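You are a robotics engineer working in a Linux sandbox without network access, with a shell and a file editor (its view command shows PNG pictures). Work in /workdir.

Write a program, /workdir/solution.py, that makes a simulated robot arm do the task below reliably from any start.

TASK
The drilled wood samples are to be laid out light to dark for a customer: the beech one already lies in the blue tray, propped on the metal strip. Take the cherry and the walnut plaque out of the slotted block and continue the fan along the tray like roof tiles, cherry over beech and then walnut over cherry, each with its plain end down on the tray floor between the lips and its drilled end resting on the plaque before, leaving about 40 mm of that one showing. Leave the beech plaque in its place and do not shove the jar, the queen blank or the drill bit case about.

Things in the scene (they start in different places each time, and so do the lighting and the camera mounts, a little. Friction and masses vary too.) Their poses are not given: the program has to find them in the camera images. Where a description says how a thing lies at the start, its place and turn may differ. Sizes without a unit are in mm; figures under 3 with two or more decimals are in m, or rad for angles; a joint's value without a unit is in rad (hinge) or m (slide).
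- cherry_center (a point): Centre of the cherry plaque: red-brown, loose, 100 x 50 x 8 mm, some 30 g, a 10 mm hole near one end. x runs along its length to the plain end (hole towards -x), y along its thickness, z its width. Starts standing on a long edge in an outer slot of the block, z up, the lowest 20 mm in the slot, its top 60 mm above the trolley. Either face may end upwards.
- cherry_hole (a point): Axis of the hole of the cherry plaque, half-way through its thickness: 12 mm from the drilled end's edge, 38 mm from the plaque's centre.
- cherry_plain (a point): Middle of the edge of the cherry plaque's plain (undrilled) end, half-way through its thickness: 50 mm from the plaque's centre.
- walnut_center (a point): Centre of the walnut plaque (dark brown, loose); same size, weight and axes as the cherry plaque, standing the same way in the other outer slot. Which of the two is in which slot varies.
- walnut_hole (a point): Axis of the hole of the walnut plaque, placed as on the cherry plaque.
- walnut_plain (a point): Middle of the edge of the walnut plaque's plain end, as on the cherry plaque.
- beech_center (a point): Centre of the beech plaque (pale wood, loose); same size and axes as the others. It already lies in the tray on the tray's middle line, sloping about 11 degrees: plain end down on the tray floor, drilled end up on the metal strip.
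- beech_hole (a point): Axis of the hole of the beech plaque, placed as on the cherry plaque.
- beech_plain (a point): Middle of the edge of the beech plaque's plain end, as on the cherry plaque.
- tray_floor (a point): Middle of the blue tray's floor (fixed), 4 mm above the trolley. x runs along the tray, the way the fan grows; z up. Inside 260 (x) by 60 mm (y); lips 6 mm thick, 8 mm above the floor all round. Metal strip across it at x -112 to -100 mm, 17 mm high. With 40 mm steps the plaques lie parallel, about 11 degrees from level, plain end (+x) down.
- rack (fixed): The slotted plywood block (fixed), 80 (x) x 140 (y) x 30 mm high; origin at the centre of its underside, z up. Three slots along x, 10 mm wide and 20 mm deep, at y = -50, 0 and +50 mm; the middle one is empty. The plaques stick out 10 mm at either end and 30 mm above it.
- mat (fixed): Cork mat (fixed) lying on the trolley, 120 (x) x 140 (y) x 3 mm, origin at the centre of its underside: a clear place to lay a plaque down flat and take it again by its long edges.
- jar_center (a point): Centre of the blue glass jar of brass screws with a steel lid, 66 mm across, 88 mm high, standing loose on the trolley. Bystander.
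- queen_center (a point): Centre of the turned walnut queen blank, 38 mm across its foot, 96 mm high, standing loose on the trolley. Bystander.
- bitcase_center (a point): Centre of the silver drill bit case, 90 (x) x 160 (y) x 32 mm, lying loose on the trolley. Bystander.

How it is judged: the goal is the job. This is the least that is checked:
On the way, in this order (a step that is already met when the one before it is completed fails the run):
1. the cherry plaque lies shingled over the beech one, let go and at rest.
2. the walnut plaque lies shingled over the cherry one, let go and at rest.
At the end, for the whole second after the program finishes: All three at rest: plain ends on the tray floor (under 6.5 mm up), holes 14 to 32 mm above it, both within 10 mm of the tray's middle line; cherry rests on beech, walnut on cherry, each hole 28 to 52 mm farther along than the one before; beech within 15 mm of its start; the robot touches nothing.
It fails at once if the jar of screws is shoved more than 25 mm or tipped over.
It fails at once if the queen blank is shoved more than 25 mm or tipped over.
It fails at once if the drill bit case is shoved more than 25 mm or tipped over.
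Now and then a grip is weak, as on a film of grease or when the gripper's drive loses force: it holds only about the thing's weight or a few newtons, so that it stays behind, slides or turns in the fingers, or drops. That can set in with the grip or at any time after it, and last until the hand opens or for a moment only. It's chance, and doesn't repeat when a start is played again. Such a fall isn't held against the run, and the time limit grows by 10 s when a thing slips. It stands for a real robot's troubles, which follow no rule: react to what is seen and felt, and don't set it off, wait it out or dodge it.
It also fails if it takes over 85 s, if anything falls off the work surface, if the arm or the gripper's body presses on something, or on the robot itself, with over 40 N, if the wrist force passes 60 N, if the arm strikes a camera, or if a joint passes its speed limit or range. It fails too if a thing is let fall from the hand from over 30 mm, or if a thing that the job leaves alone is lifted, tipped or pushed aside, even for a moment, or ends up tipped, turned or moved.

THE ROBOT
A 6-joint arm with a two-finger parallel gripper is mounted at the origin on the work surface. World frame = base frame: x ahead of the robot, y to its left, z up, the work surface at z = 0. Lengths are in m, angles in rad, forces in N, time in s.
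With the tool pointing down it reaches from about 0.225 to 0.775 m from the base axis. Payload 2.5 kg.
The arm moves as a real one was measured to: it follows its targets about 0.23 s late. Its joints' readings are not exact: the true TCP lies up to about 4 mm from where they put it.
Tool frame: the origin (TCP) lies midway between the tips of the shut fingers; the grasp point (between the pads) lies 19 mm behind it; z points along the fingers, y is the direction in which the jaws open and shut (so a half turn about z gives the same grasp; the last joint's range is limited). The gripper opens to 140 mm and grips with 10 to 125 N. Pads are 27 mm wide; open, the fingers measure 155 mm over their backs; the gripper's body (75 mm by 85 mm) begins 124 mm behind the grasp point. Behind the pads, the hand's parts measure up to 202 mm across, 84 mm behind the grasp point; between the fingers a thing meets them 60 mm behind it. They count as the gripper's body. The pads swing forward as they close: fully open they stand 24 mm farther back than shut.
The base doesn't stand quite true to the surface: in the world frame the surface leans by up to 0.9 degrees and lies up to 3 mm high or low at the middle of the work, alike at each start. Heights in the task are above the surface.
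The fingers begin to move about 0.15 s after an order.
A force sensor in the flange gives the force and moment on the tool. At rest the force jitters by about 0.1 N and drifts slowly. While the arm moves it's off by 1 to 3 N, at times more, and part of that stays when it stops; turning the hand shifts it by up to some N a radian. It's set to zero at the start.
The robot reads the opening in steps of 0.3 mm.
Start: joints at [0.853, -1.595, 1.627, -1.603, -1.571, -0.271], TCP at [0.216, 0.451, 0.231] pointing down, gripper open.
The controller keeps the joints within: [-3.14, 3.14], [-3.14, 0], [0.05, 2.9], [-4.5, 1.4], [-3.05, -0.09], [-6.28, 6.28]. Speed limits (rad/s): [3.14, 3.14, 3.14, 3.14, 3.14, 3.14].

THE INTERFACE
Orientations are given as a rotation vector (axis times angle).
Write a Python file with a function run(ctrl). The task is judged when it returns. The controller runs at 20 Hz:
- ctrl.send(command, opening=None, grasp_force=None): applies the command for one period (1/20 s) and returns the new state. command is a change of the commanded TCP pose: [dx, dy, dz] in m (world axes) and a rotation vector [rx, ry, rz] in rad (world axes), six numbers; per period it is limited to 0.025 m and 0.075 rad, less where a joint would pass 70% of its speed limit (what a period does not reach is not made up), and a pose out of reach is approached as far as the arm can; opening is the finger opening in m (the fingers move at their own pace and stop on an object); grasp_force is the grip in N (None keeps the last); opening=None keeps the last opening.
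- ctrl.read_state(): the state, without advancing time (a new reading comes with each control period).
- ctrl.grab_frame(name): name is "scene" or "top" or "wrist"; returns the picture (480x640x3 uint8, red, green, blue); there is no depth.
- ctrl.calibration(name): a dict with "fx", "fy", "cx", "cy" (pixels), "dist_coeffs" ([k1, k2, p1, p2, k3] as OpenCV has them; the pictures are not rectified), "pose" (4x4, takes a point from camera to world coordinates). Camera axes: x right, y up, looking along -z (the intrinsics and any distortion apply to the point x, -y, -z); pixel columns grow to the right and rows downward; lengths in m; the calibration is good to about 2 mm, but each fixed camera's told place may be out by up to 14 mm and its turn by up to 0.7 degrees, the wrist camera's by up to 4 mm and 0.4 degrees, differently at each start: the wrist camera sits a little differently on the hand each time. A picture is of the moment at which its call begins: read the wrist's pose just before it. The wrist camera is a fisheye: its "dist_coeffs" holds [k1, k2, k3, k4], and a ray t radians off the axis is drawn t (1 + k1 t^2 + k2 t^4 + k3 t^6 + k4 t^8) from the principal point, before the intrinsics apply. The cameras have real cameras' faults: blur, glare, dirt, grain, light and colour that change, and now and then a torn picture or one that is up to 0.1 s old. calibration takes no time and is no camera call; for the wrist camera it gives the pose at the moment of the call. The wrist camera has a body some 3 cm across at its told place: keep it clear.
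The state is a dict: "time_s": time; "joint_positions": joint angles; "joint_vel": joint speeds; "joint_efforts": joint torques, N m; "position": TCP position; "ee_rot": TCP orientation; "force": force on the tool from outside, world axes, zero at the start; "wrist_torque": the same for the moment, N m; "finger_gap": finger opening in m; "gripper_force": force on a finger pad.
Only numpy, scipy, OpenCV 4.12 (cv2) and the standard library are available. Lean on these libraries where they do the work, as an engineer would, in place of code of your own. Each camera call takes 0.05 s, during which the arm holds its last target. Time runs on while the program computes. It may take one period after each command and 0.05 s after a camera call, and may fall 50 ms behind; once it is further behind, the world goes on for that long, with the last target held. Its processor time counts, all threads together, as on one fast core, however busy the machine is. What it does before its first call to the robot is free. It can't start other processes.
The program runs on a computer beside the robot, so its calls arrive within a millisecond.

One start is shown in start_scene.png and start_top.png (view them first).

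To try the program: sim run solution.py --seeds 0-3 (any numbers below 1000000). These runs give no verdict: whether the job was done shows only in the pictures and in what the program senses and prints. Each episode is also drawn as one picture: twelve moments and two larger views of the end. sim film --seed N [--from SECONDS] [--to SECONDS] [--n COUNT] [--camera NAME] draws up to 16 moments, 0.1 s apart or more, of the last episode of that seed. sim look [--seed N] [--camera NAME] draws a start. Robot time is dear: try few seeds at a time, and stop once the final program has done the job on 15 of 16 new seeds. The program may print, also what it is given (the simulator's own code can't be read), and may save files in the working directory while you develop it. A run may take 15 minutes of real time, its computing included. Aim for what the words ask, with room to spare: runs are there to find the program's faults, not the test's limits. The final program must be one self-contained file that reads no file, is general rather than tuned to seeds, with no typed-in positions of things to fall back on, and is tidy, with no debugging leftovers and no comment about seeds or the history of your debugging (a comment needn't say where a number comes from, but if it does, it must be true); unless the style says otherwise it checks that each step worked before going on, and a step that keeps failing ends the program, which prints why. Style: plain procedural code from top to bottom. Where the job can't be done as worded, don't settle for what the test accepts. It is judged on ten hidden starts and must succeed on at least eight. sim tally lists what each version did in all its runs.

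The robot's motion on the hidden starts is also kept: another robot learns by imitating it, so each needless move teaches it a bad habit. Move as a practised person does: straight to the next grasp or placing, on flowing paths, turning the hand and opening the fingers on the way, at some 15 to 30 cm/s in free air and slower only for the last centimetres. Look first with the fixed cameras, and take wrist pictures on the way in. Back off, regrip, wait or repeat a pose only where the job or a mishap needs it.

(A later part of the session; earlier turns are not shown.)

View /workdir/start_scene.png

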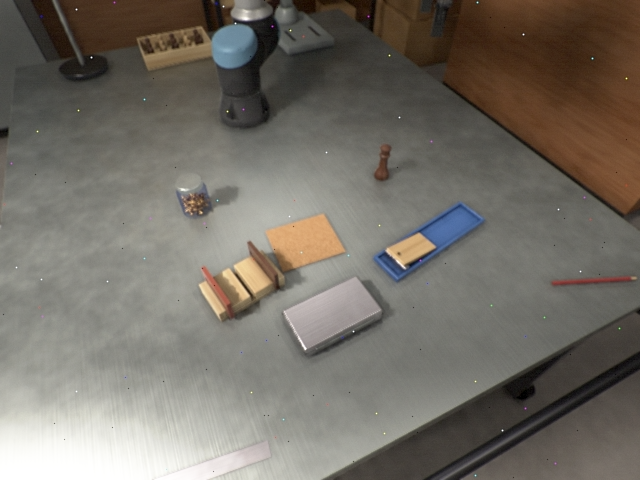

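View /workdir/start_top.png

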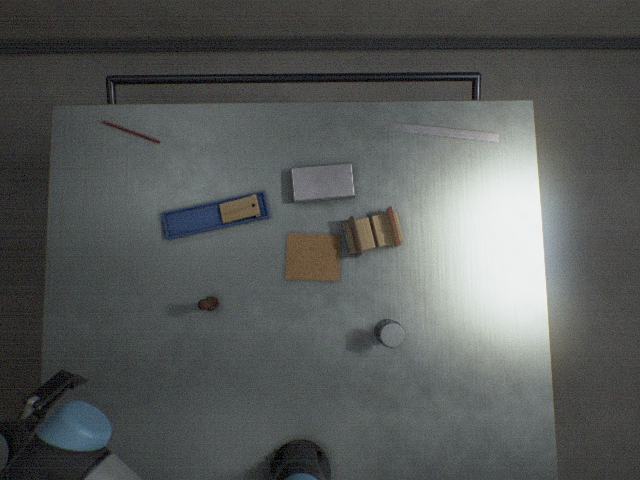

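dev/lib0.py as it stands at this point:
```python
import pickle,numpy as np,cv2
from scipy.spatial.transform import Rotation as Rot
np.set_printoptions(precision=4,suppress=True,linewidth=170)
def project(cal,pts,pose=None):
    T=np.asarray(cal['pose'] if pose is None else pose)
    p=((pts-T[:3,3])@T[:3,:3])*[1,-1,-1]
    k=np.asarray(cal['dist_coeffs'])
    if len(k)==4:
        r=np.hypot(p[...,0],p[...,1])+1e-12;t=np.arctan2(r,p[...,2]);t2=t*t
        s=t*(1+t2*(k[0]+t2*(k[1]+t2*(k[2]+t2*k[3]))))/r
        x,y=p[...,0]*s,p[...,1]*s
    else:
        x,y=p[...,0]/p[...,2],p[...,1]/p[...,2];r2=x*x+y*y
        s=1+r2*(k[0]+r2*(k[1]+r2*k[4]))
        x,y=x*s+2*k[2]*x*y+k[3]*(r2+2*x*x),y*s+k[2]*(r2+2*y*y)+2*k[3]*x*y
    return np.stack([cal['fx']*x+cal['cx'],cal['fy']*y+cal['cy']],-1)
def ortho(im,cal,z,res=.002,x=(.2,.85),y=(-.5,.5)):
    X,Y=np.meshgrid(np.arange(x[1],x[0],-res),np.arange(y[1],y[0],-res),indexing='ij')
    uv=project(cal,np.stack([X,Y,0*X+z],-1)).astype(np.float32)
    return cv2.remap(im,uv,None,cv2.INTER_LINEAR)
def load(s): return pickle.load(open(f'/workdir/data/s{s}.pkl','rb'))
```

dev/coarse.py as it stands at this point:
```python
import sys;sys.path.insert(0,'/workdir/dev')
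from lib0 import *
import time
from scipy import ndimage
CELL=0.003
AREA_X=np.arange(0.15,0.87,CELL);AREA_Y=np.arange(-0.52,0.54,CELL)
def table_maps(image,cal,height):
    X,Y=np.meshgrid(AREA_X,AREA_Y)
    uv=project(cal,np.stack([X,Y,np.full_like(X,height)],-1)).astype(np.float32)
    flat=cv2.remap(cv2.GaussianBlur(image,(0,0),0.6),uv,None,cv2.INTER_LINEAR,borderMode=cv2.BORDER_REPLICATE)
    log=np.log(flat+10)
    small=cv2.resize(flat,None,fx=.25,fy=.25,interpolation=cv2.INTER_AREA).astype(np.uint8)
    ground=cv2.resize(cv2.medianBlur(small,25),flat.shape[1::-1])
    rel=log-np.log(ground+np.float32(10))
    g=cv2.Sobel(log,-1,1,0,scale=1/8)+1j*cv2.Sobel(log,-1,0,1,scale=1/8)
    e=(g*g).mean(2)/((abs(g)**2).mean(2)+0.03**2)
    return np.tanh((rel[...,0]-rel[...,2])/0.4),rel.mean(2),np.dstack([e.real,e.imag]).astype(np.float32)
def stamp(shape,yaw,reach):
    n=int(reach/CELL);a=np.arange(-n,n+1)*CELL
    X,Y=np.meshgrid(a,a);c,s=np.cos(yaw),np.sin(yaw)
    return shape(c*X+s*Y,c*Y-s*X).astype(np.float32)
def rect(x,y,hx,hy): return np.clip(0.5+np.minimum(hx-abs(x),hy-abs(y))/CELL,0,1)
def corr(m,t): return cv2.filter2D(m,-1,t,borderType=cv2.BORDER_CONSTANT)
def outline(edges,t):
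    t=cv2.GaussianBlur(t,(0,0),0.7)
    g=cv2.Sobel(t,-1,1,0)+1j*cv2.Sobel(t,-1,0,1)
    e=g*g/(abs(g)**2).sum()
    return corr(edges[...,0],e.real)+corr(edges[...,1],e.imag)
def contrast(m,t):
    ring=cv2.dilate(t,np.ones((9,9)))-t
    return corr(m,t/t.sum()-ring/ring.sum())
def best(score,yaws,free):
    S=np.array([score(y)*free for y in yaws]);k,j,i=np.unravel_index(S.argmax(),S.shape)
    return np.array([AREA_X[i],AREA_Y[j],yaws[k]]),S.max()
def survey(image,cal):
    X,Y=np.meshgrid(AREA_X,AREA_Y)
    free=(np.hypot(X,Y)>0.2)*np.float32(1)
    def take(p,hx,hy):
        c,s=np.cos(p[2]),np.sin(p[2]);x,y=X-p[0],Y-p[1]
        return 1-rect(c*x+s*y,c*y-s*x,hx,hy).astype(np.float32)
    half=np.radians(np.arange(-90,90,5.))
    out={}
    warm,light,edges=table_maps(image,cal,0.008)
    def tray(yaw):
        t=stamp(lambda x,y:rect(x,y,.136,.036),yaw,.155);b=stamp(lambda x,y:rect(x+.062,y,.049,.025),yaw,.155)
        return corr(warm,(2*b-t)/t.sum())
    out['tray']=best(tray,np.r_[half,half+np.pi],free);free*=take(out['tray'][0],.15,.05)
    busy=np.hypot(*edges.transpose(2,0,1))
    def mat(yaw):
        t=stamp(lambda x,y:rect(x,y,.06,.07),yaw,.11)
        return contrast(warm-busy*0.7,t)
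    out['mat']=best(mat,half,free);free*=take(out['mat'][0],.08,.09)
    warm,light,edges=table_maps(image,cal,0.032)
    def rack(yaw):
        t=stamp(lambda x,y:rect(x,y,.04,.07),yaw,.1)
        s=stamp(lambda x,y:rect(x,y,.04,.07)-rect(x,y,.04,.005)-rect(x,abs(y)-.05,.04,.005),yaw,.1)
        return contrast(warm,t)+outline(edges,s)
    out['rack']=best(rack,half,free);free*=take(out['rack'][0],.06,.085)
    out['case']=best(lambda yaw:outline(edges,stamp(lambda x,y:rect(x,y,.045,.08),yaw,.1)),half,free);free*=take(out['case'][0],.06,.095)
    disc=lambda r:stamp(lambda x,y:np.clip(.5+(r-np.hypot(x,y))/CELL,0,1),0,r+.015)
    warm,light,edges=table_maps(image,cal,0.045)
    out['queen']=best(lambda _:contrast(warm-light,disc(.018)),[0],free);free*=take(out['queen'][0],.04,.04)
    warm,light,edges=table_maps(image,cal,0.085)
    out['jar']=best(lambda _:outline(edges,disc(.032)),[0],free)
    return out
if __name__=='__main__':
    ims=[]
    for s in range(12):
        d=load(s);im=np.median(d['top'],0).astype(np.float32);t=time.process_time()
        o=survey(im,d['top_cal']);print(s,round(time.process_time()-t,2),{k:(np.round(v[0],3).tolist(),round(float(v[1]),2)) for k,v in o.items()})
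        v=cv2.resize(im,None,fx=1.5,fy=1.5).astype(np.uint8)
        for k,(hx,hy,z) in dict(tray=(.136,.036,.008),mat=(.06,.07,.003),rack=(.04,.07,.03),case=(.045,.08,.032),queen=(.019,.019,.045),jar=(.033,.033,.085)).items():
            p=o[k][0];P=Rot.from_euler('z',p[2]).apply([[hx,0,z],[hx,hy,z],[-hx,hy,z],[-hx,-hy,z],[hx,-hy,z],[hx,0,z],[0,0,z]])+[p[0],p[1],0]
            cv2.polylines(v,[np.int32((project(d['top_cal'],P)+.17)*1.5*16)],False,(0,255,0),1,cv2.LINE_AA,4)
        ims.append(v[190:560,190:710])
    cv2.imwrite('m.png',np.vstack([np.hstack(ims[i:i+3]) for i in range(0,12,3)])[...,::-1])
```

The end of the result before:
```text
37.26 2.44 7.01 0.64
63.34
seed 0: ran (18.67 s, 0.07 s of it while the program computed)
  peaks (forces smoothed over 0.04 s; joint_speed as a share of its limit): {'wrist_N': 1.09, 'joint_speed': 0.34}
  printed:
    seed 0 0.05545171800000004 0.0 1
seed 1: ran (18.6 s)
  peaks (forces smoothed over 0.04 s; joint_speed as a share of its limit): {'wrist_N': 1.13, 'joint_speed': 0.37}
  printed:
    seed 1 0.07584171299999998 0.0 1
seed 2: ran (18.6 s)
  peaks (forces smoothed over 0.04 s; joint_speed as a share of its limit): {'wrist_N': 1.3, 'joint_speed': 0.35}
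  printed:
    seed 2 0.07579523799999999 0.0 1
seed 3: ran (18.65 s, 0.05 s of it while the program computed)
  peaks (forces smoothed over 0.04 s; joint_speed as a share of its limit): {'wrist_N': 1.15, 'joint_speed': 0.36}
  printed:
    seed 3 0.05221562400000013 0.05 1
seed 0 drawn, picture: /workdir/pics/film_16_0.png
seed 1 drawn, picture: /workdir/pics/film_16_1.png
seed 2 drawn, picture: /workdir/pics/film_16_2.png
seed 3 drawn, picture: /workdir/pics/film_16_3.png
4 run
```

```bash
cd /workdir; python3 -c "
import sys;sys.path.insert(0,'dev')
from lib0 import *
rows=[]
for s in range(4):
    log,shots=pickle.load(open(f'data/c{s}.pkl','rb'))
    rows.append([cv2.resize(im[180:340,230:430],None,fx=2.4,fy=2.4,interpolation=cv2.INTER_CUBIC) for t,st,c,im in shots if t not in('start','move','mat')])
cv2.imwrite('m.png',np.vstack([np.hstack([r[i] for r in rows]) for i in range(0,4)])[...,::-1])
cv2.imwrite('m2.png',np.vstack([np.hstack([r[i] for r in rows]) for i in range(4,7)])[...,::-1])
"
```

View /workdir/m.png

View /workdir/m2.png

View /workdir/pics/film_16_1.png

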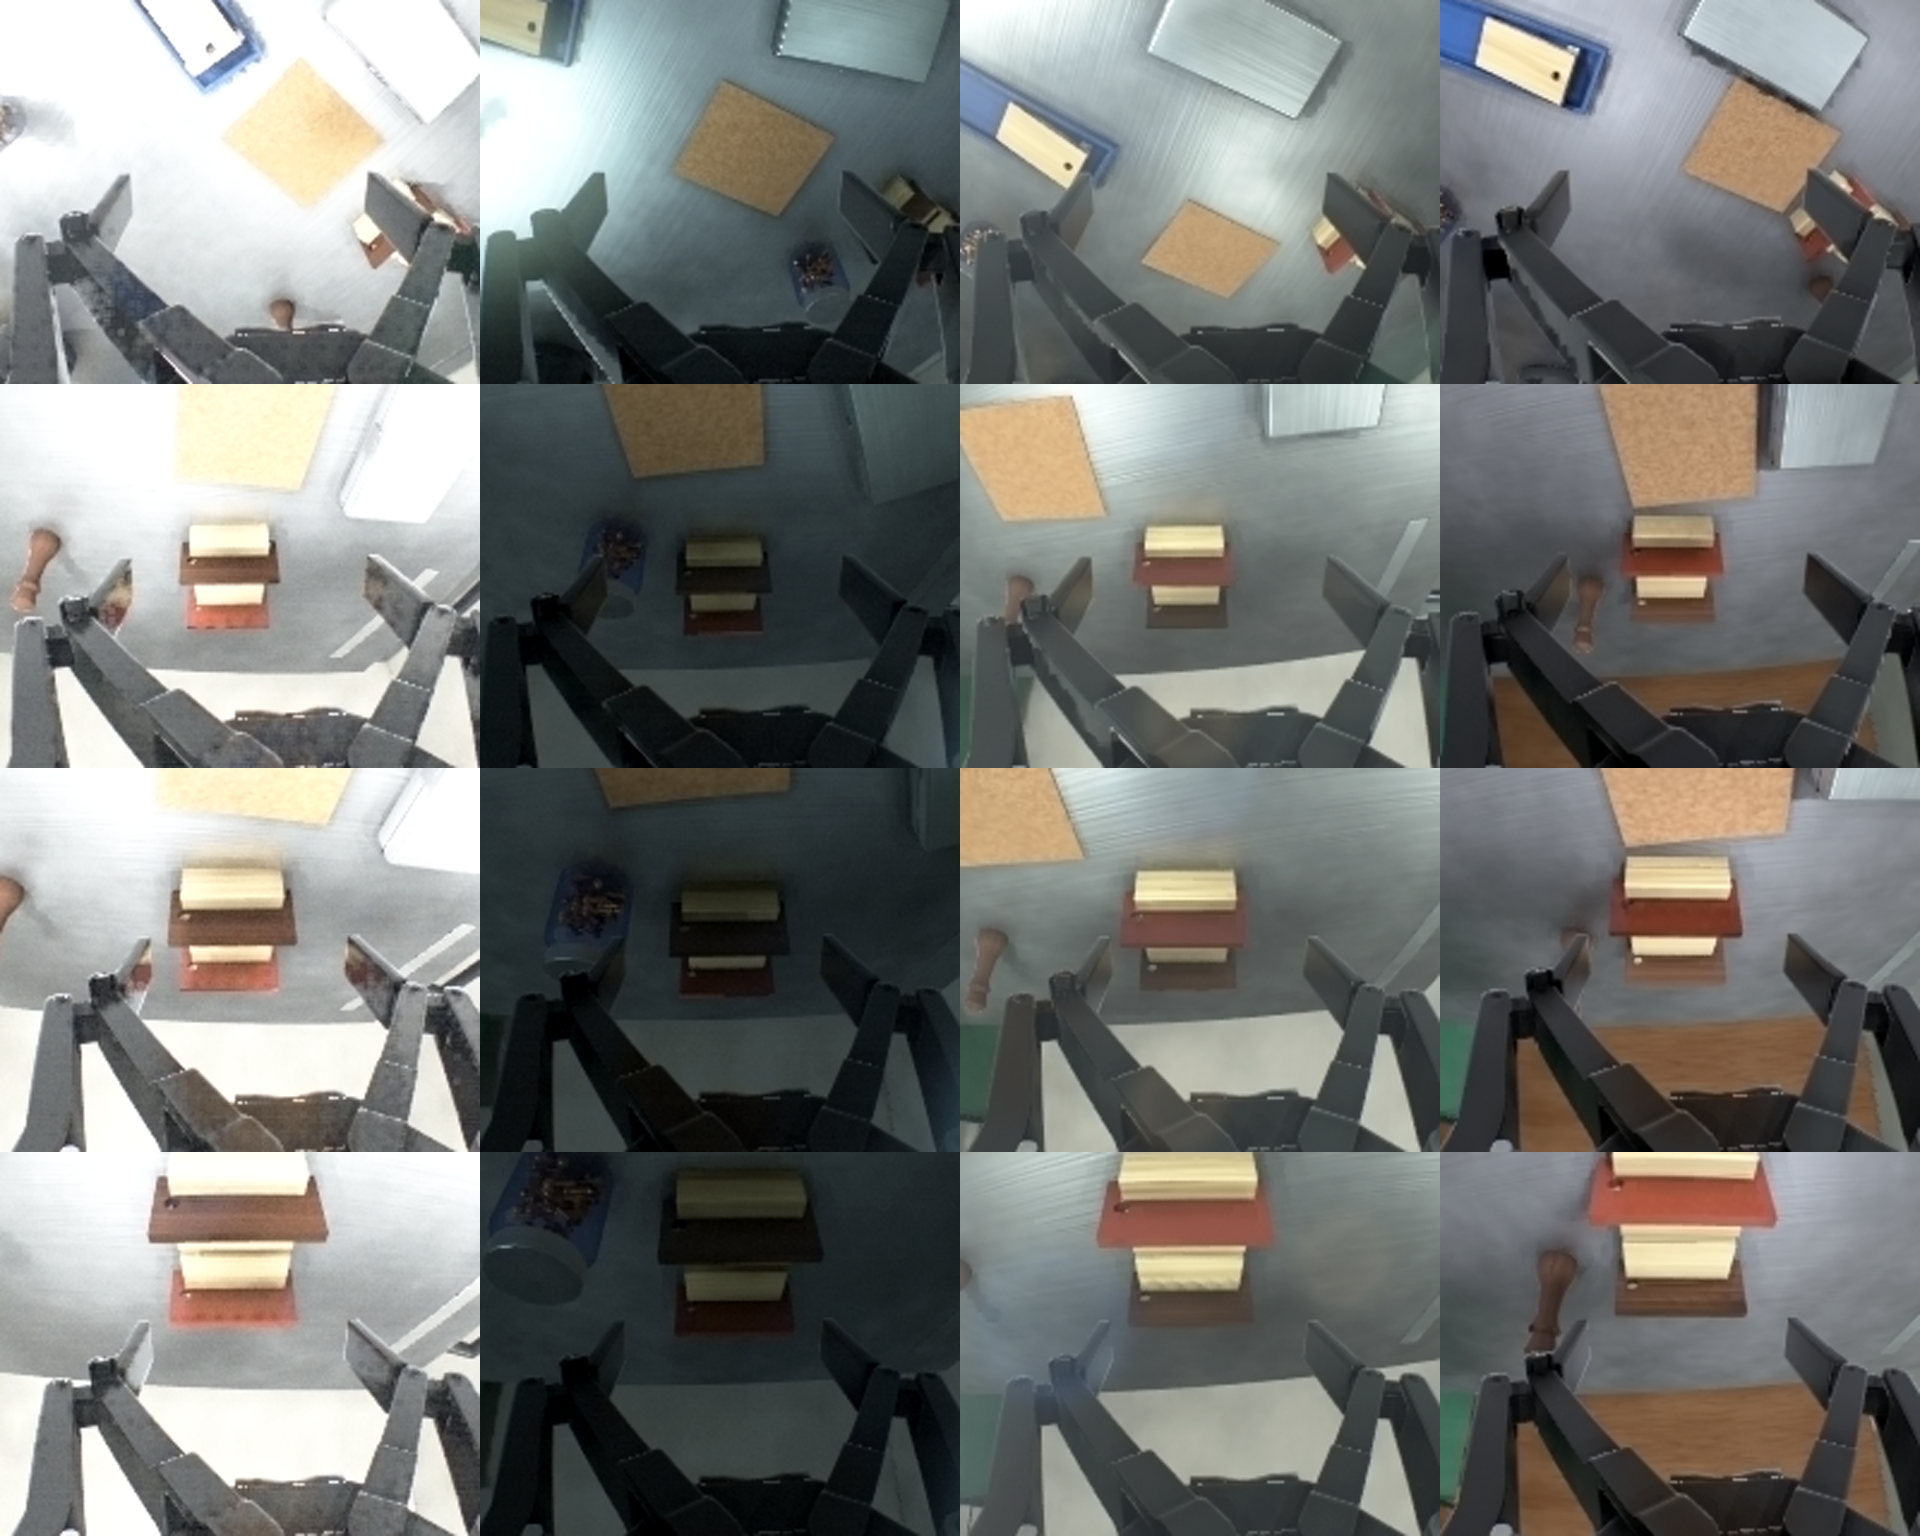

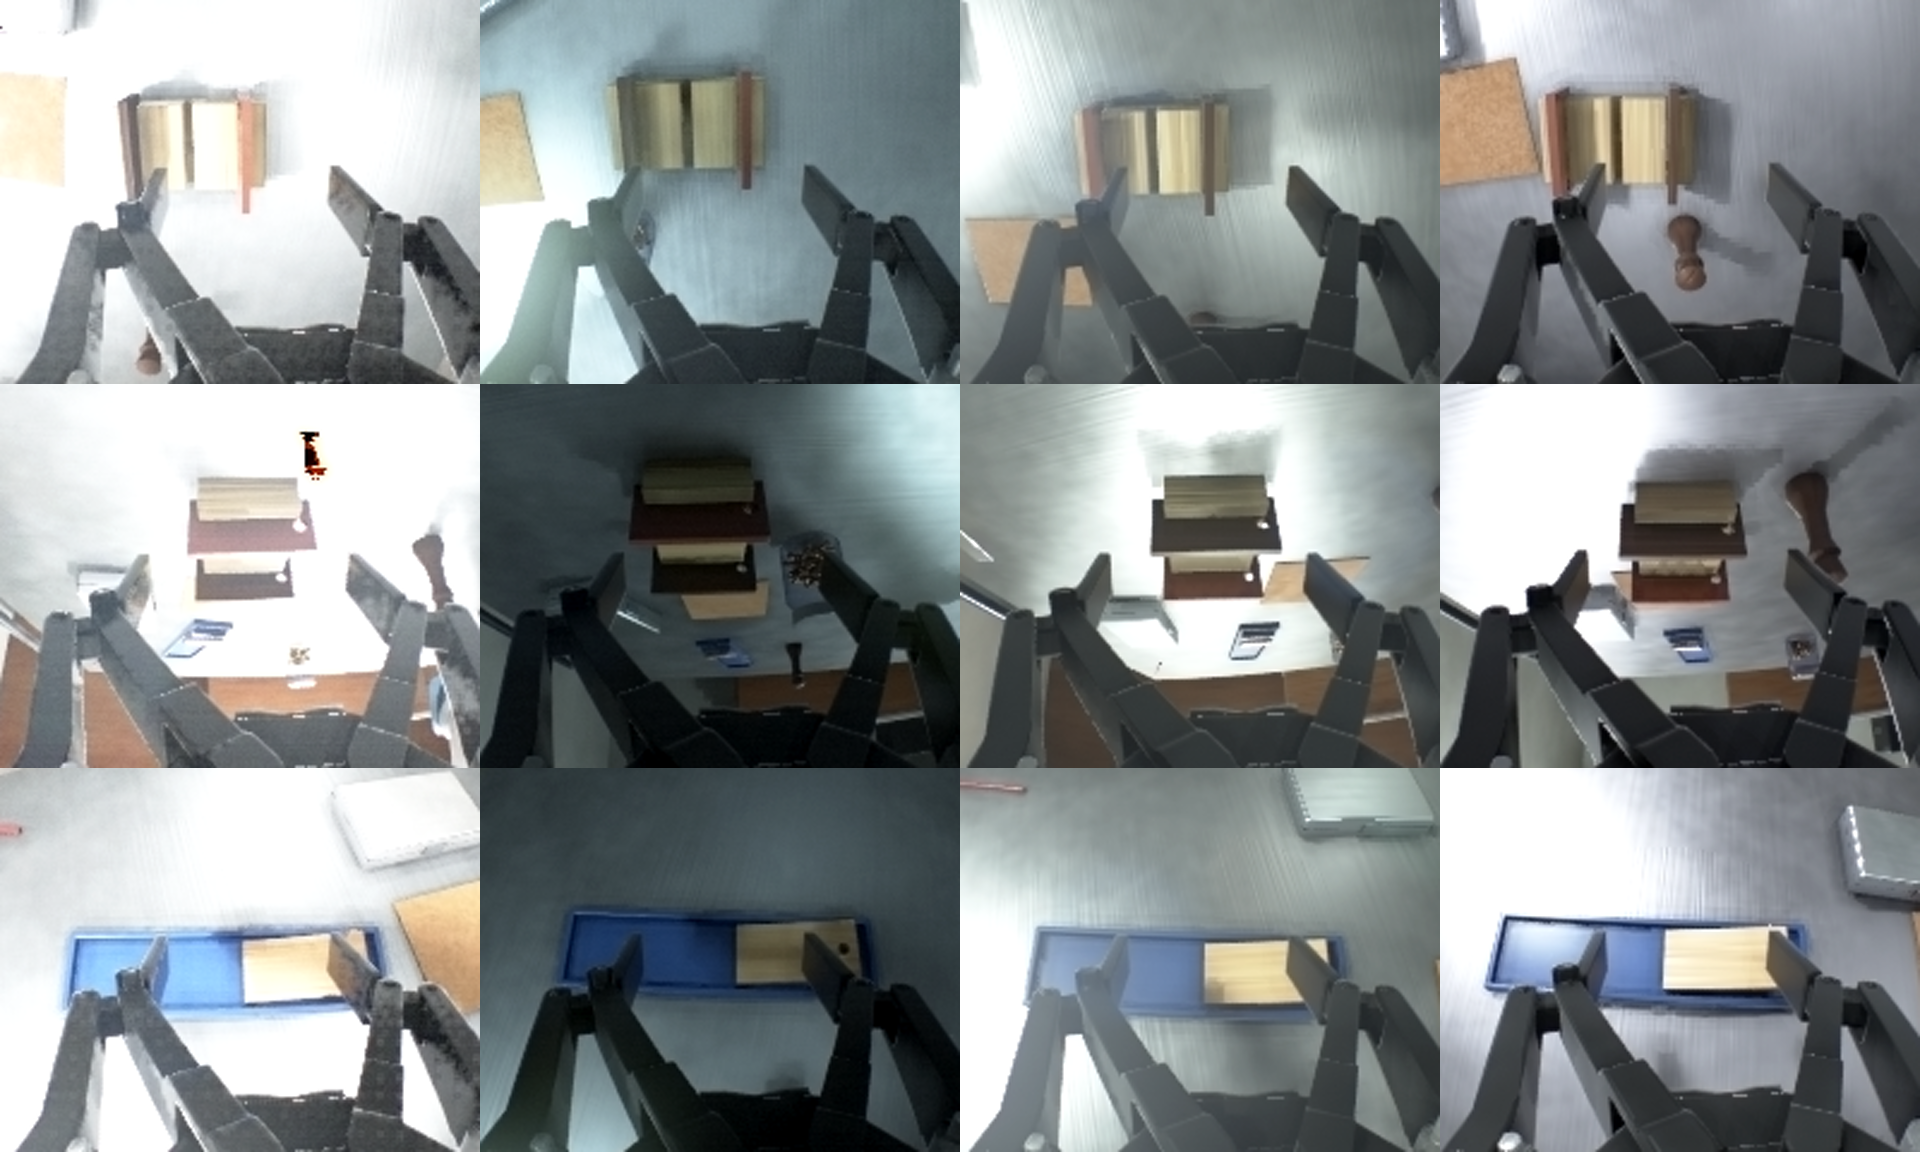

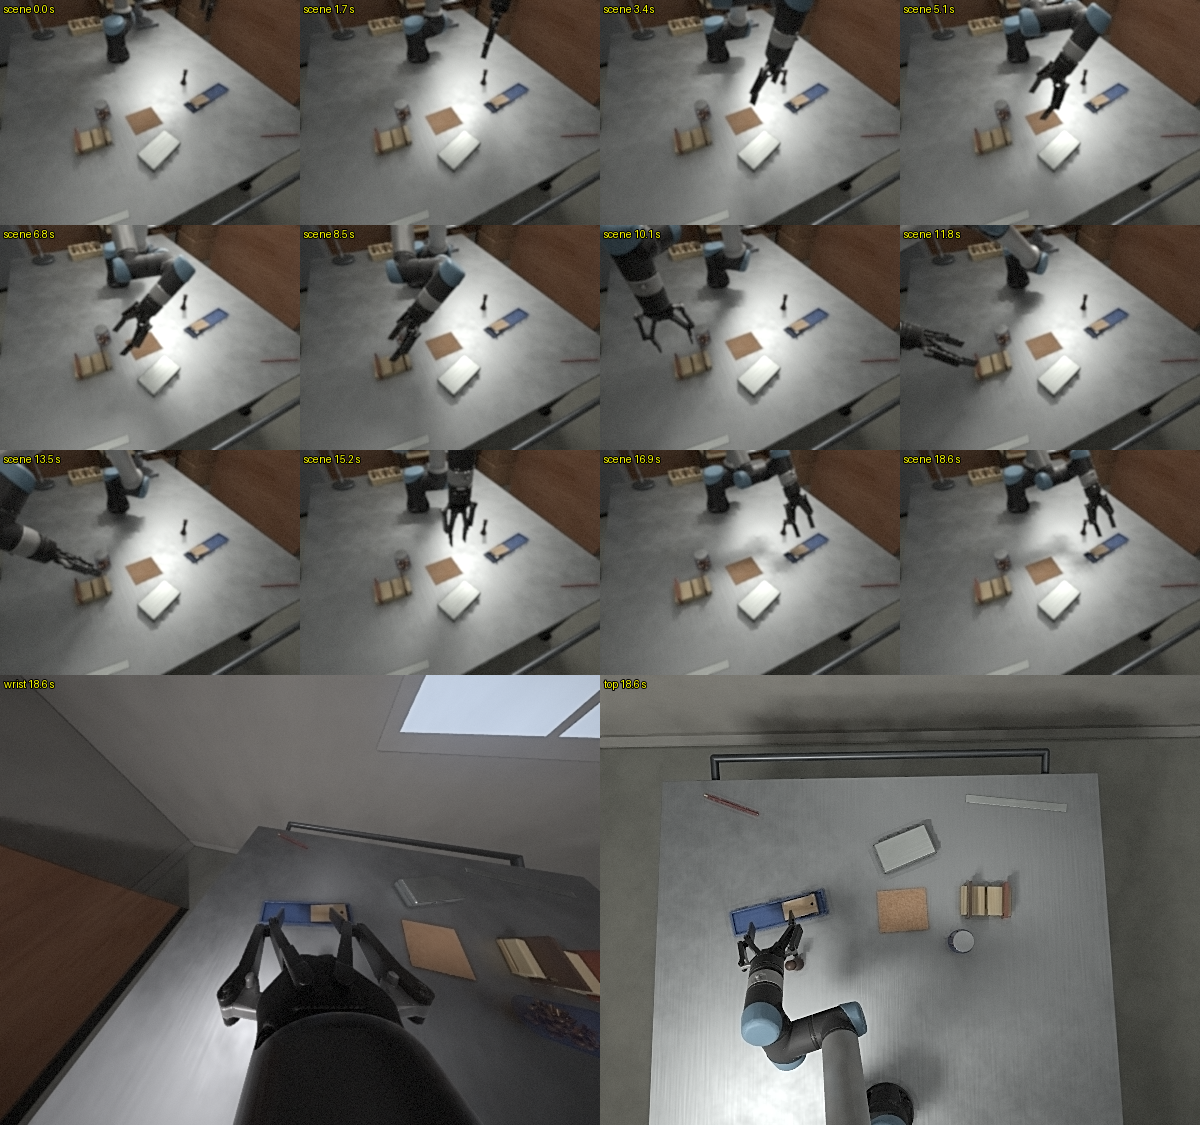

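```bash
cd /workdir; cat > dev/fit0.py <<'E'
import sys;sys.path.insert(0,'/workdir/dev')
from lib0 import *
import time,itertools
cv2.setNumThreads(1)
def pose(p=(0,0,0),r=(0,0,0)):
    T=np.eye(4);T[:3,:3]=cv2.Rodrigues(np.array(r,float))[0];T[:3,3]=p;return T
def apply(T,p): return p@T[:3,:3].T+T[:3,3]
inv=np.linalg.inv
def box(x,y,z):
    a=np.array([x,y,z],float)/1000;return np.array([a.mean(1),abs(a[:,1]-a[:,0])/2])
def retreat(gap): return 0.1*(1-np.sqrt(1-(gap/0.2-0.05)**2))
def pads(gap):
    g,r=gap*500,retreat(gap)*1000
    return [box((-13.5,13.5),(s*g,s*(g+7.5)),(-r-62,-r)) for s in(1,-1)]
def links(gap):
    g,r=gap*500,retreat(gap)*1000
    return [box((-19,19),(s*(g-3),s*(g+34)),(-r-120,-r-60)) for s in(1,-1)]+[box((-38,38),(-100,100),(-240,-120))]
RACK=[box((-40,40),y,(0,30)) for y in((-70,-55),(-45,-5),(5,45),(55,70))]
PLAQUE=[box((-50,50),(-4,4),(-25,25))]
TRAY=[box((-136,136),(s*30,s*36),(-4,8)) for s in(1,-1)]+[box((s*130,s*136),(-30,30),(-4,8)) for s in(1,-1)]
def edge_samples(boxes,step=0.005):
    rows=[];I=np.eye(3)
    for c,h in boxes:
        for a,s,t in itertools.product(range(3),(1,-1),(1,-1)):
            m,n=s*I[(a+1)%3],t*I[(a+2)%3];k=max(1,int(2*h[a]/step))
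            for u in (np.arange(k)+.5)/k*2-1: rows.append([c+h*(m+n+u*I[a]),I[a],m,n])
    return np.array(rows)
def hidden(points,eye,solids):
    out=np.zeros(len(points),bool)
    for T,boxes in solids:
        Ti=inv(T);p=apply(Ti,points);d=apply(Ti,eye)-p+1e-12
        for c,h in boxes:
            a,b=(c-h+2e-4-p)/d,(c+h-2e-4-p)/d
            out|=np.maximum(np.minimum(a,b).max(1),0)<np.minimum(np.maximum(a,b).min(1),1)
    return out
def visible(shot,T,S,solids):
    eye=shot['pose'][:3,3];d=apply(inv(T),eye)-S[:,0];d/=np.linalg.norm(d,axis=1)[:,None]
    f=np.einsum('nk,njk->nj',d,S[:,2:]);keep=f.max(1)>0.0
    S=S[keep];f=f[keep];keep=~hidden(apply(T,S[:,0]),eye,solids)
    return S[keep],f[keep].min(1)<0
def image_edges(shot,T,S):
    uv=project(shot,apply(T,S[:,0]));t=project(shot,apply(T,S[:,0]+1e-3*S[:,1]))-uv
    t/=np.linalg.norm(t,axis=1)[:,None]+1e-9
    return uv,t[:,::-1]*[1,-1]
def fit(shot,T,S,solids,sigma,reaches=(3,2,1.5,1.5),bias_sigma=0.3):
    S,sil=visible(shot,T,S,solids);x=np.zeros(7);prior=1/np.r_[sigma,bias_sigma]
    at=lambda x:T@pose(x[:3],x[3:6])
    for reach in reaches:
        uv,n=image_edges(shot,at(x),S)
        k=np.arange(-reach-1,reach+1.01,0.5)
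        prof=sum(cv2.remap(shot['image'],np.float32(uv[:,None]+k[:,None]*n[:,None]+j*(n[:,None,::-1]*[1,-1])),None,cv2.INTER_LINEAR) for j in(-1,0,1))/3
        diff=prof[:,2:]-prof[:,:-2];g=np.linalg.norm(diff,axis=2);k=k[1:-1]
        peak=(g[:,1:-1]>=g[:,:-2])&(g[:,1:-1]>g[:,2:])
        sc=g[:,1:-1]*peak*np.exp(-0.5*(k[1:-1]/reach)**2*2)
        i=sc.argmax(1)+1;r=np.arange(len(i));a,b,c=g[r,i-1],g[r,i],g[r,i+1]
        off=k[i]+0.25*(a-c)/np.minimum(a-2*b+c,-1e-6)
        rel=b/(prof.mean((1,2))+15);w0=peak.any(1)*rel**2/(rel**2+0.12**2)
        off=off*peak.any(1)
        J=np.array([((project(shot,apply(at(x+1e-4*e),S[:,0]))-uv)*n).sum(1)/1e-4 for e in np.eye(7)[:6]]+[-np.tanh(diff[r,i].sum(1)/(b+1e-6)*2)]).T
        y=off+J[:,6]*-x[6];dx=np.zeros(7)
        for sc_ in (reach,reach/2,0.5,0.4):
            w=np.sqrt(w0/(1+((y-J@dx)/sc_)**2)**2)/1.0
            dx=np.linalg.lstsq(np.r_[J*w[:,None],np.diag(prior)],np.r_[y*w,-x*prior],rcond=None)[0]
        x+=dx
    res=y-J@dx
    return at(x),(w0*(abs(res)<0.7)).mean(),x,(uv+off[:,None]*n,w)
def slide(shot,T,S,solids,reach,turns,axis=(0,0,1)):
    S,_=visible(shot,T,S,solids)
    L=np.log(cv2.GaussianBlur(shot['image'],(0,0),0.8)+15)
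    gx,gy=cv2.Sobel(L,-1,1,0,scale=1/8),cv2.Sobel(L,-1,0,1,scale=1/8)
    one=np.ones((1,3),np.float32);xx,yy,xy=(cv2.transform(a,one) for a in(gx*gx,gy*gy,gx*gy))
    E=cv2.merge([xx-yy,2*xy])/(xx+yy+0.05**2)[...,None]
    a=np.arange(-reach,reach+1e-4,0.002);D=np.stack(np.meshgrid(a,a),-1).reshape(-1,2);best=(-9,None)
    for turn in turns:
        U=T@pose(r=np.array(axis)*turn);uv,n=image_edges(shot,U,S);P=apply(U,S[:,0])
        J=np.stack([project(shot,P+1e-3*e)-uv for e in np.eye(3)[:2]])/1e-3
        m=np.float32(uv+(D@J.reshape(2,-1)).reshape(len(D),-1,2))
        v=cv2.remap(E,m,None,cv2.INTER_LINEAR).reshape(len(D),-1)@np.float32(np.c_[n[:,0]**2-n[:,1]**2,2*n[:,0]*n[:,1]]).ravel()/len(S)
        if v.max()>best[0]: best=(v.max(),pose([*D[v.argmax()],0])@U)
    return best[1],best[0]
def mkshot(st,cal,im,mount=np.eye(4)):
    tool=pose(st['position'],st['ee_rot'])
    return dict(cal,pose=tool@mount@inv(tool)@cal['pose'],image=im.astype(np.float32),tool=tool,gap=st['finger_gap'])
def hand(shot): return (shot['tool'],pads(shot['gap'])+links(shot['gap']))
def draw(shot,items,crop=(200,180,440,340),f=4):
    x0,y0,x1,y1=crop;im=shot['image'][y0:y1,x0:x1];im=np.clip(im*min(3,140/im.mean()),0,255).astype(np.uint8)
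    v=cv2.resize(im,None,fx=f,fy=f,interpolation=cv2.INTER_CUBIC)
    for T,S,solids in items:
        S,_=visible(shot,T,S,solids)
        for u in project(shot,apply(T,S[:,0])): cv2.circle(v,np.int32(((u-[x0,y0]+.5)*f-.5)*16),16,(0,255,0),-1,cv2.LINE_AA,4)
    return v[...,::-1]
def mountfit(shot):
    S=edge_samples(pads(shot['gap']),0.002);H=hand(shot)
    T,q,x,_=fit(shot,shot['tool'],S,[H],[.003]*3+[.002]*3,(5,4,3,2,1.5,1.5))
    return inv(T)@shot['tool'],q,x,T,S
if __name__=='__main__':
    ims=[];X=[]
    for s in range(12):
        d=load(s);sh=mkshot(d['state'],d['wrist_cal'],np.median(d['wrist'],0));t=time.process_time()
        M,q,x,T,S=mountfit(sh);print(s,round(q,2),x*1000,round(time.process_time()-t,3));X.append(x*1000)
        ims.append(draw(sh,[(T,S,[(T,hand(sh)[1])])],(245,240,430,300),5))
    print(np.mean(X,0),np.std(X,0))
    cv2.imwrite('m.png',np.vstack([np.hstack(ims[i:i+2]) for i in range(0,12,2)]))
E
python3 dev/fit0.py
python3 -c "
import sys;sys.path.insert(0,'dev')
from lib0 import *
log,shots=pickle.load(open('data/c1.pkl','rb'))
for q,r,s in log[85:135]: print(round(s['time_s'],2),q,s['position'],round(s['finger_gap'],4),s['force'])
"
```

View /workdir/m.png

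```text
0 0.58 [-3.4243  0.939  -1.2639 -0.0456  0.0767  0.0915 85.6302] 0.033
1 0.64 [  -1.8975   -3.2756   -1.7434   -0.1157    0.0855    0.0827 -132.6447] 0.025
2 0.56 [ -4.1178  -0.0801  -1.189   -0.0425   0.0715   0.0597 -45.4882] 0.025
3 0.7 [  -1.0048   -0.783    -2.9114   -0.0366    0.0108    0.1534 -161.2139] 0.029
4 0.73 [  -0.1807   -0.3758    0.3104    0.0576    0.0288   -0.1767 -174.8925] 0.028
5 0.73 [  1.2324   0.2368  -0.6517   0.0126  -0.0226  -0.1282 -36.4552] 0.032
6 0.73 [-0.741   0.4018 -2.8501 -0.1009  0.0337  0.1198 13.3745] 0.031
7 0.68 [  -0.8921   -1.563    -2.4945   -0.0694    0.0466    0.0851 -205.7204] 0.028
8 0.64 [  -1.683    -1.8139   -2.4905   -0.0819    0.0614    0.1287 -155.7077] 0.019
9 0.56 [ -0.1748   1.0361  -1.8993  -0.0783   0.0226   0.0678 -19.5855] 0.024
10 0.54 [   0.9358   -0.1156   -0.0281    0.0206   -0.0225    0.0267 -122.0897] 0.026
11 0.76 [  -3.7459    0.8803   -0.7968   -0.01      0.0584   -0.0786 -153.6528] 0.025
[ -1.3078  -0.3761  -1.5007  -0.0408   0.0376   0.036  -92.3705] [ 1.6692  1.2412  1.0334  0.0504  0.0345  0.1017 85.7118]
4.85 [ 0.5719 -0.1116  0.12  ] [ 0.5724 -0.1076  0.1207] 0.1399 [2.1022 3.4836 1.3064]
4.9 [ 0.5719 -0.1116  0.12  ] [ 0.5722 -0.1089  0.1204] 0.1399 [1.1031 4.2341 0.9035]
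4.95 [ 0.5719 -0.1116  0.12  ] [ 0.5721 -0.1098  0.1203] 0.1399 [1.4932 3.2947 0.1323]
5.0 [ 0.5719 -0.1116  0.12  ] [ 0.5721 -0.1104  0.1202] 0.1399 [1.0965 3.3643 0.857 ]
5.05 [ 0.5719 -0.1116  0.12  ] [ 0.572  -0.1108  0.1201] 0.1399 [1.3378 4.3761 0.9012]
5.1 [ 0.5719 -0.1116  0.12  ] [ 0.572  -0.1111  0.1201] 0.1399 [1.8071 4.823  0.7045]
5.15 [ 0.5719 -0.1116  0.12  ] [ 0.5719 -0.1113  0.12  ] 0.1399 [1.8939 4.7206 1.54  ]
5.25 [ 0.5719 -0.1121  0.1197] [ 0.5719 -0.1115  0.12  ] 0.1399 [1.678  5.0615 1.0891]
5.3 [ 0.5717 -0.1137  0.119 ] [ 0.5719 -0.1115  0.12  ] 0.1399 [1.7769 4.8841 1.372 ]
5.35 [ 0.5715 -0.1161  0.1179] [ 0.5719 -0.1118  0.1199] 0.1399 [1.7253 4.6243 1.3775]
5.4 [ 0.5712 -0.1194  0.1164] [ 0.5719 -0.1123  0.1197] 0.1302 [1.8216 4.1056 1.3373]
5.45 [ 0.5709 -0.1233  0.1145] [ 0.5718 -0.1134  0.1192] 0.1208 [1.3634 3.9034 1.0551]
5.5 [ 0.5705 -0.1277  0.1124] [ 0.5717 -0.1151  0.1185] 0.1199 [1.4847 4.0689 0.8698]
5.55 [ 0.5701 -0.1327  0.1101] [ 0.5715 -0.1174  0.1174] 0.1199 [2.3068 4.5872 1.0052]
5.6 [ 0.5696 -0.1379  0.1077] [ 0.5713 -0.1203  0.116 ] 0.1199 [0.385  5.6508 0.4559]
5.65 [ 0.5691 -0.1434  0.1051] [ 0.571  -0.1238  0.1144] 0.1199 [ 1.9182  4.9514 -0.373 ]
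5.7 [ 0.5686 -0.149   0.1025] [ 0.5707 -0.1278  0.1125] 0.1199 [1.1089 3.9156 0.6114]
5.75 [ 0.5682 -0.1545  0.0999] [ 0.5704 -0.1323  0.1103] 0.1199 [2.2224 5.4203 0.5917]
5.8 [ 0.5677 -0.16    0.0973] [ 0.57   -0.1371  0.1081] 0.1199 [2.0007 4.3477 0.1807]
5.85 [ 0.5672 -0.1653  0.0949] [ 0.5696 -0.1421  0.1057] 0.1199 [1.2921 4.0863 0.4252]
5.9 [ 0.5668 -0.1702  0.0926] [ 0.5692 -0.1473  0.1032] 0.1199 [0.7231 5.4919 0.5427]
5.95 [ 0.5664 -0.1746  0.0905] [ 0.5687 -0.1526  0.1007] 0.1199 [ 0.5106  4.9804 -0.0598]
6.0 [ 0.5661 -0.1786  0.0886] [ 0.5683 -0.1577  0.0983] 0.1199 [0.6264 3.5641 0.9623]
6.05 [ 0.5658 -0.1818  0.0871] [ 0.5678 -0.1627  0.0959] 0.1199 [2.4384 3.9767 1.3189]
6.1 [ 0.5656 -0.1842  0.086 ] [ 0.5674 -0.1673  0.0937] 0.1199 [ 1.0927  5.2565 -0.1411]
6.15 [ 0.5654 -0.1858  0.0853] [ 0.5669 -0.1716  0.0917] 0.1199 [1.561  5.0317 0.4668]
6.2 [ 0.5654 -0.1863  0.085 ] [ 0.5666 -0.1753  0.0899] 0.1199 [0.5573 5.7084 0.7787]
6.25 [ 0.5654 -0.1863  0.085 ] [ 0.5662 -0.1785  0.0885] 0.1199 [1.4197 5.429  0.8702]
6.3 [ 0.5654 -0.1863  0.085 ] [ 0.5659 -0.1809  0.0873] 0.1199 [ 1.381   5.0146 -0.243 ]
6.35 [ 0.5654 -0.1863  0.085 ] [ 0.5658 -0.1826  0.0866] 0.1199 [ 0.8473  4.2419 -0.2572]
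6.4 [ 0.5654 -0.1863  0.085 ] [ 0.5656 -0.1839  0.086 ] 0.1199 [0.9904 5.1136 1.0571]
6.45 [ 0.5654 -0.1863  0.085 ] [ 0.5655 -0.1847  0.0856] 0.1199 [1.844  5.1117 0.4805]
6.5 [ 0.5654 -0.1863  0.085 ] [ 0.5655 -0.1852  0.0854] 0.1199 [2.4232 4.4764 0.3576]
6.55 [ 0.5654 -0.1863  0.085 ] [ 0.5654 -0.1856  0.0853] 0.1199 [2.538  5.3634 0.529 ]
6.6 [ 0.5654 -0.1863  0.085 ] [ 0.5654 -0.1859  0.0852] 0.1199 [2.6322 5.2769 0.2907]
6.7 [ 0.5653 -0.187   0.085 ] [ 0.5654 -0.1861  0.0851] 0.1199 [2.1101 5.0858 0.8218]
6.75 [ 0.5651 -0.1891  0.0851] [ 0.5654 -0.1862  0.085 ] 0.1199 [2.3476 5.3846 0.7615]
6.8 [ 0.5649 -0.1924  0.0853] [ 0.5654 -0.1865  0.085 ] 0.1199 [2.396  5.6219 0.2424]
6.85 [ 0.5645 -0.1967  0.0855] [ 0.5653 -0.1873  0.0851] 0.1199 [2.0048 6.236  0.2264]
6.9 [ 0.564  -0.2019  0.0858] [ 0.5652 -0.1887  0.0851] 0.1199 [ 2.1064  5.4991 -0.0724]
6.95 [ 0.5635 -0.2078  0.0861] [ 0.5651 -0.1909  0.0852] 0.1199 [1.3016 6.0452 1.1862]
7.0 [ 0.5629 -0.2144  0.0864] [ 0.5648 -0.1939  0.0854] 0.1199 [2.3076 5.1738 0.7633]
7.05 [ 0.5623 -0.2214  0.0868] [ 0.5645 -0.1978  0.0856] 0.1199 [ 2.7293  5.0299 -0.4009]
7.1 [ 0.5617 -0.2287  0.0871] [ 0.5641 -0.2024  0.0858] 0.1199 [0.8742 5.5803 0.9162]
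7.15 [ 0.561  -0.2361  0.0875] [ 0.5637 -0.2078  0.086 ] 0.1199 [1.7091 6.4928 0.3086]
7.2 [ 0.5604 -0.2436  0.0879] [ 0.5632 -0.2137  0.0863] 0.1199 [1.0434 5.0256 0.2955]
7.25 [ 0.5598 -0.2509  0.0882] [ 0.5627 -0.2201  0.0866] 0.1199 [ 0.8992  5.0824 -0.0495]
7.3 [ 0.5591 -0.2579  0.0886] [ 0.5621 -0.2268  0.087 ] 0.1199 [ 1.4158  4.2325 -0.5146]
7.35 [ 0.5586 -0.2644  0.0889] [ 0.5616 -0.2337  0.0873] 0.1199 [0.7456 3.913  0.5814]
7.4 [ 0.5581 -0.2704  0.0892] [ 0.561  -0.2407  0.0876] 0.1199 [1.7759 4.7361 0.3598]
```

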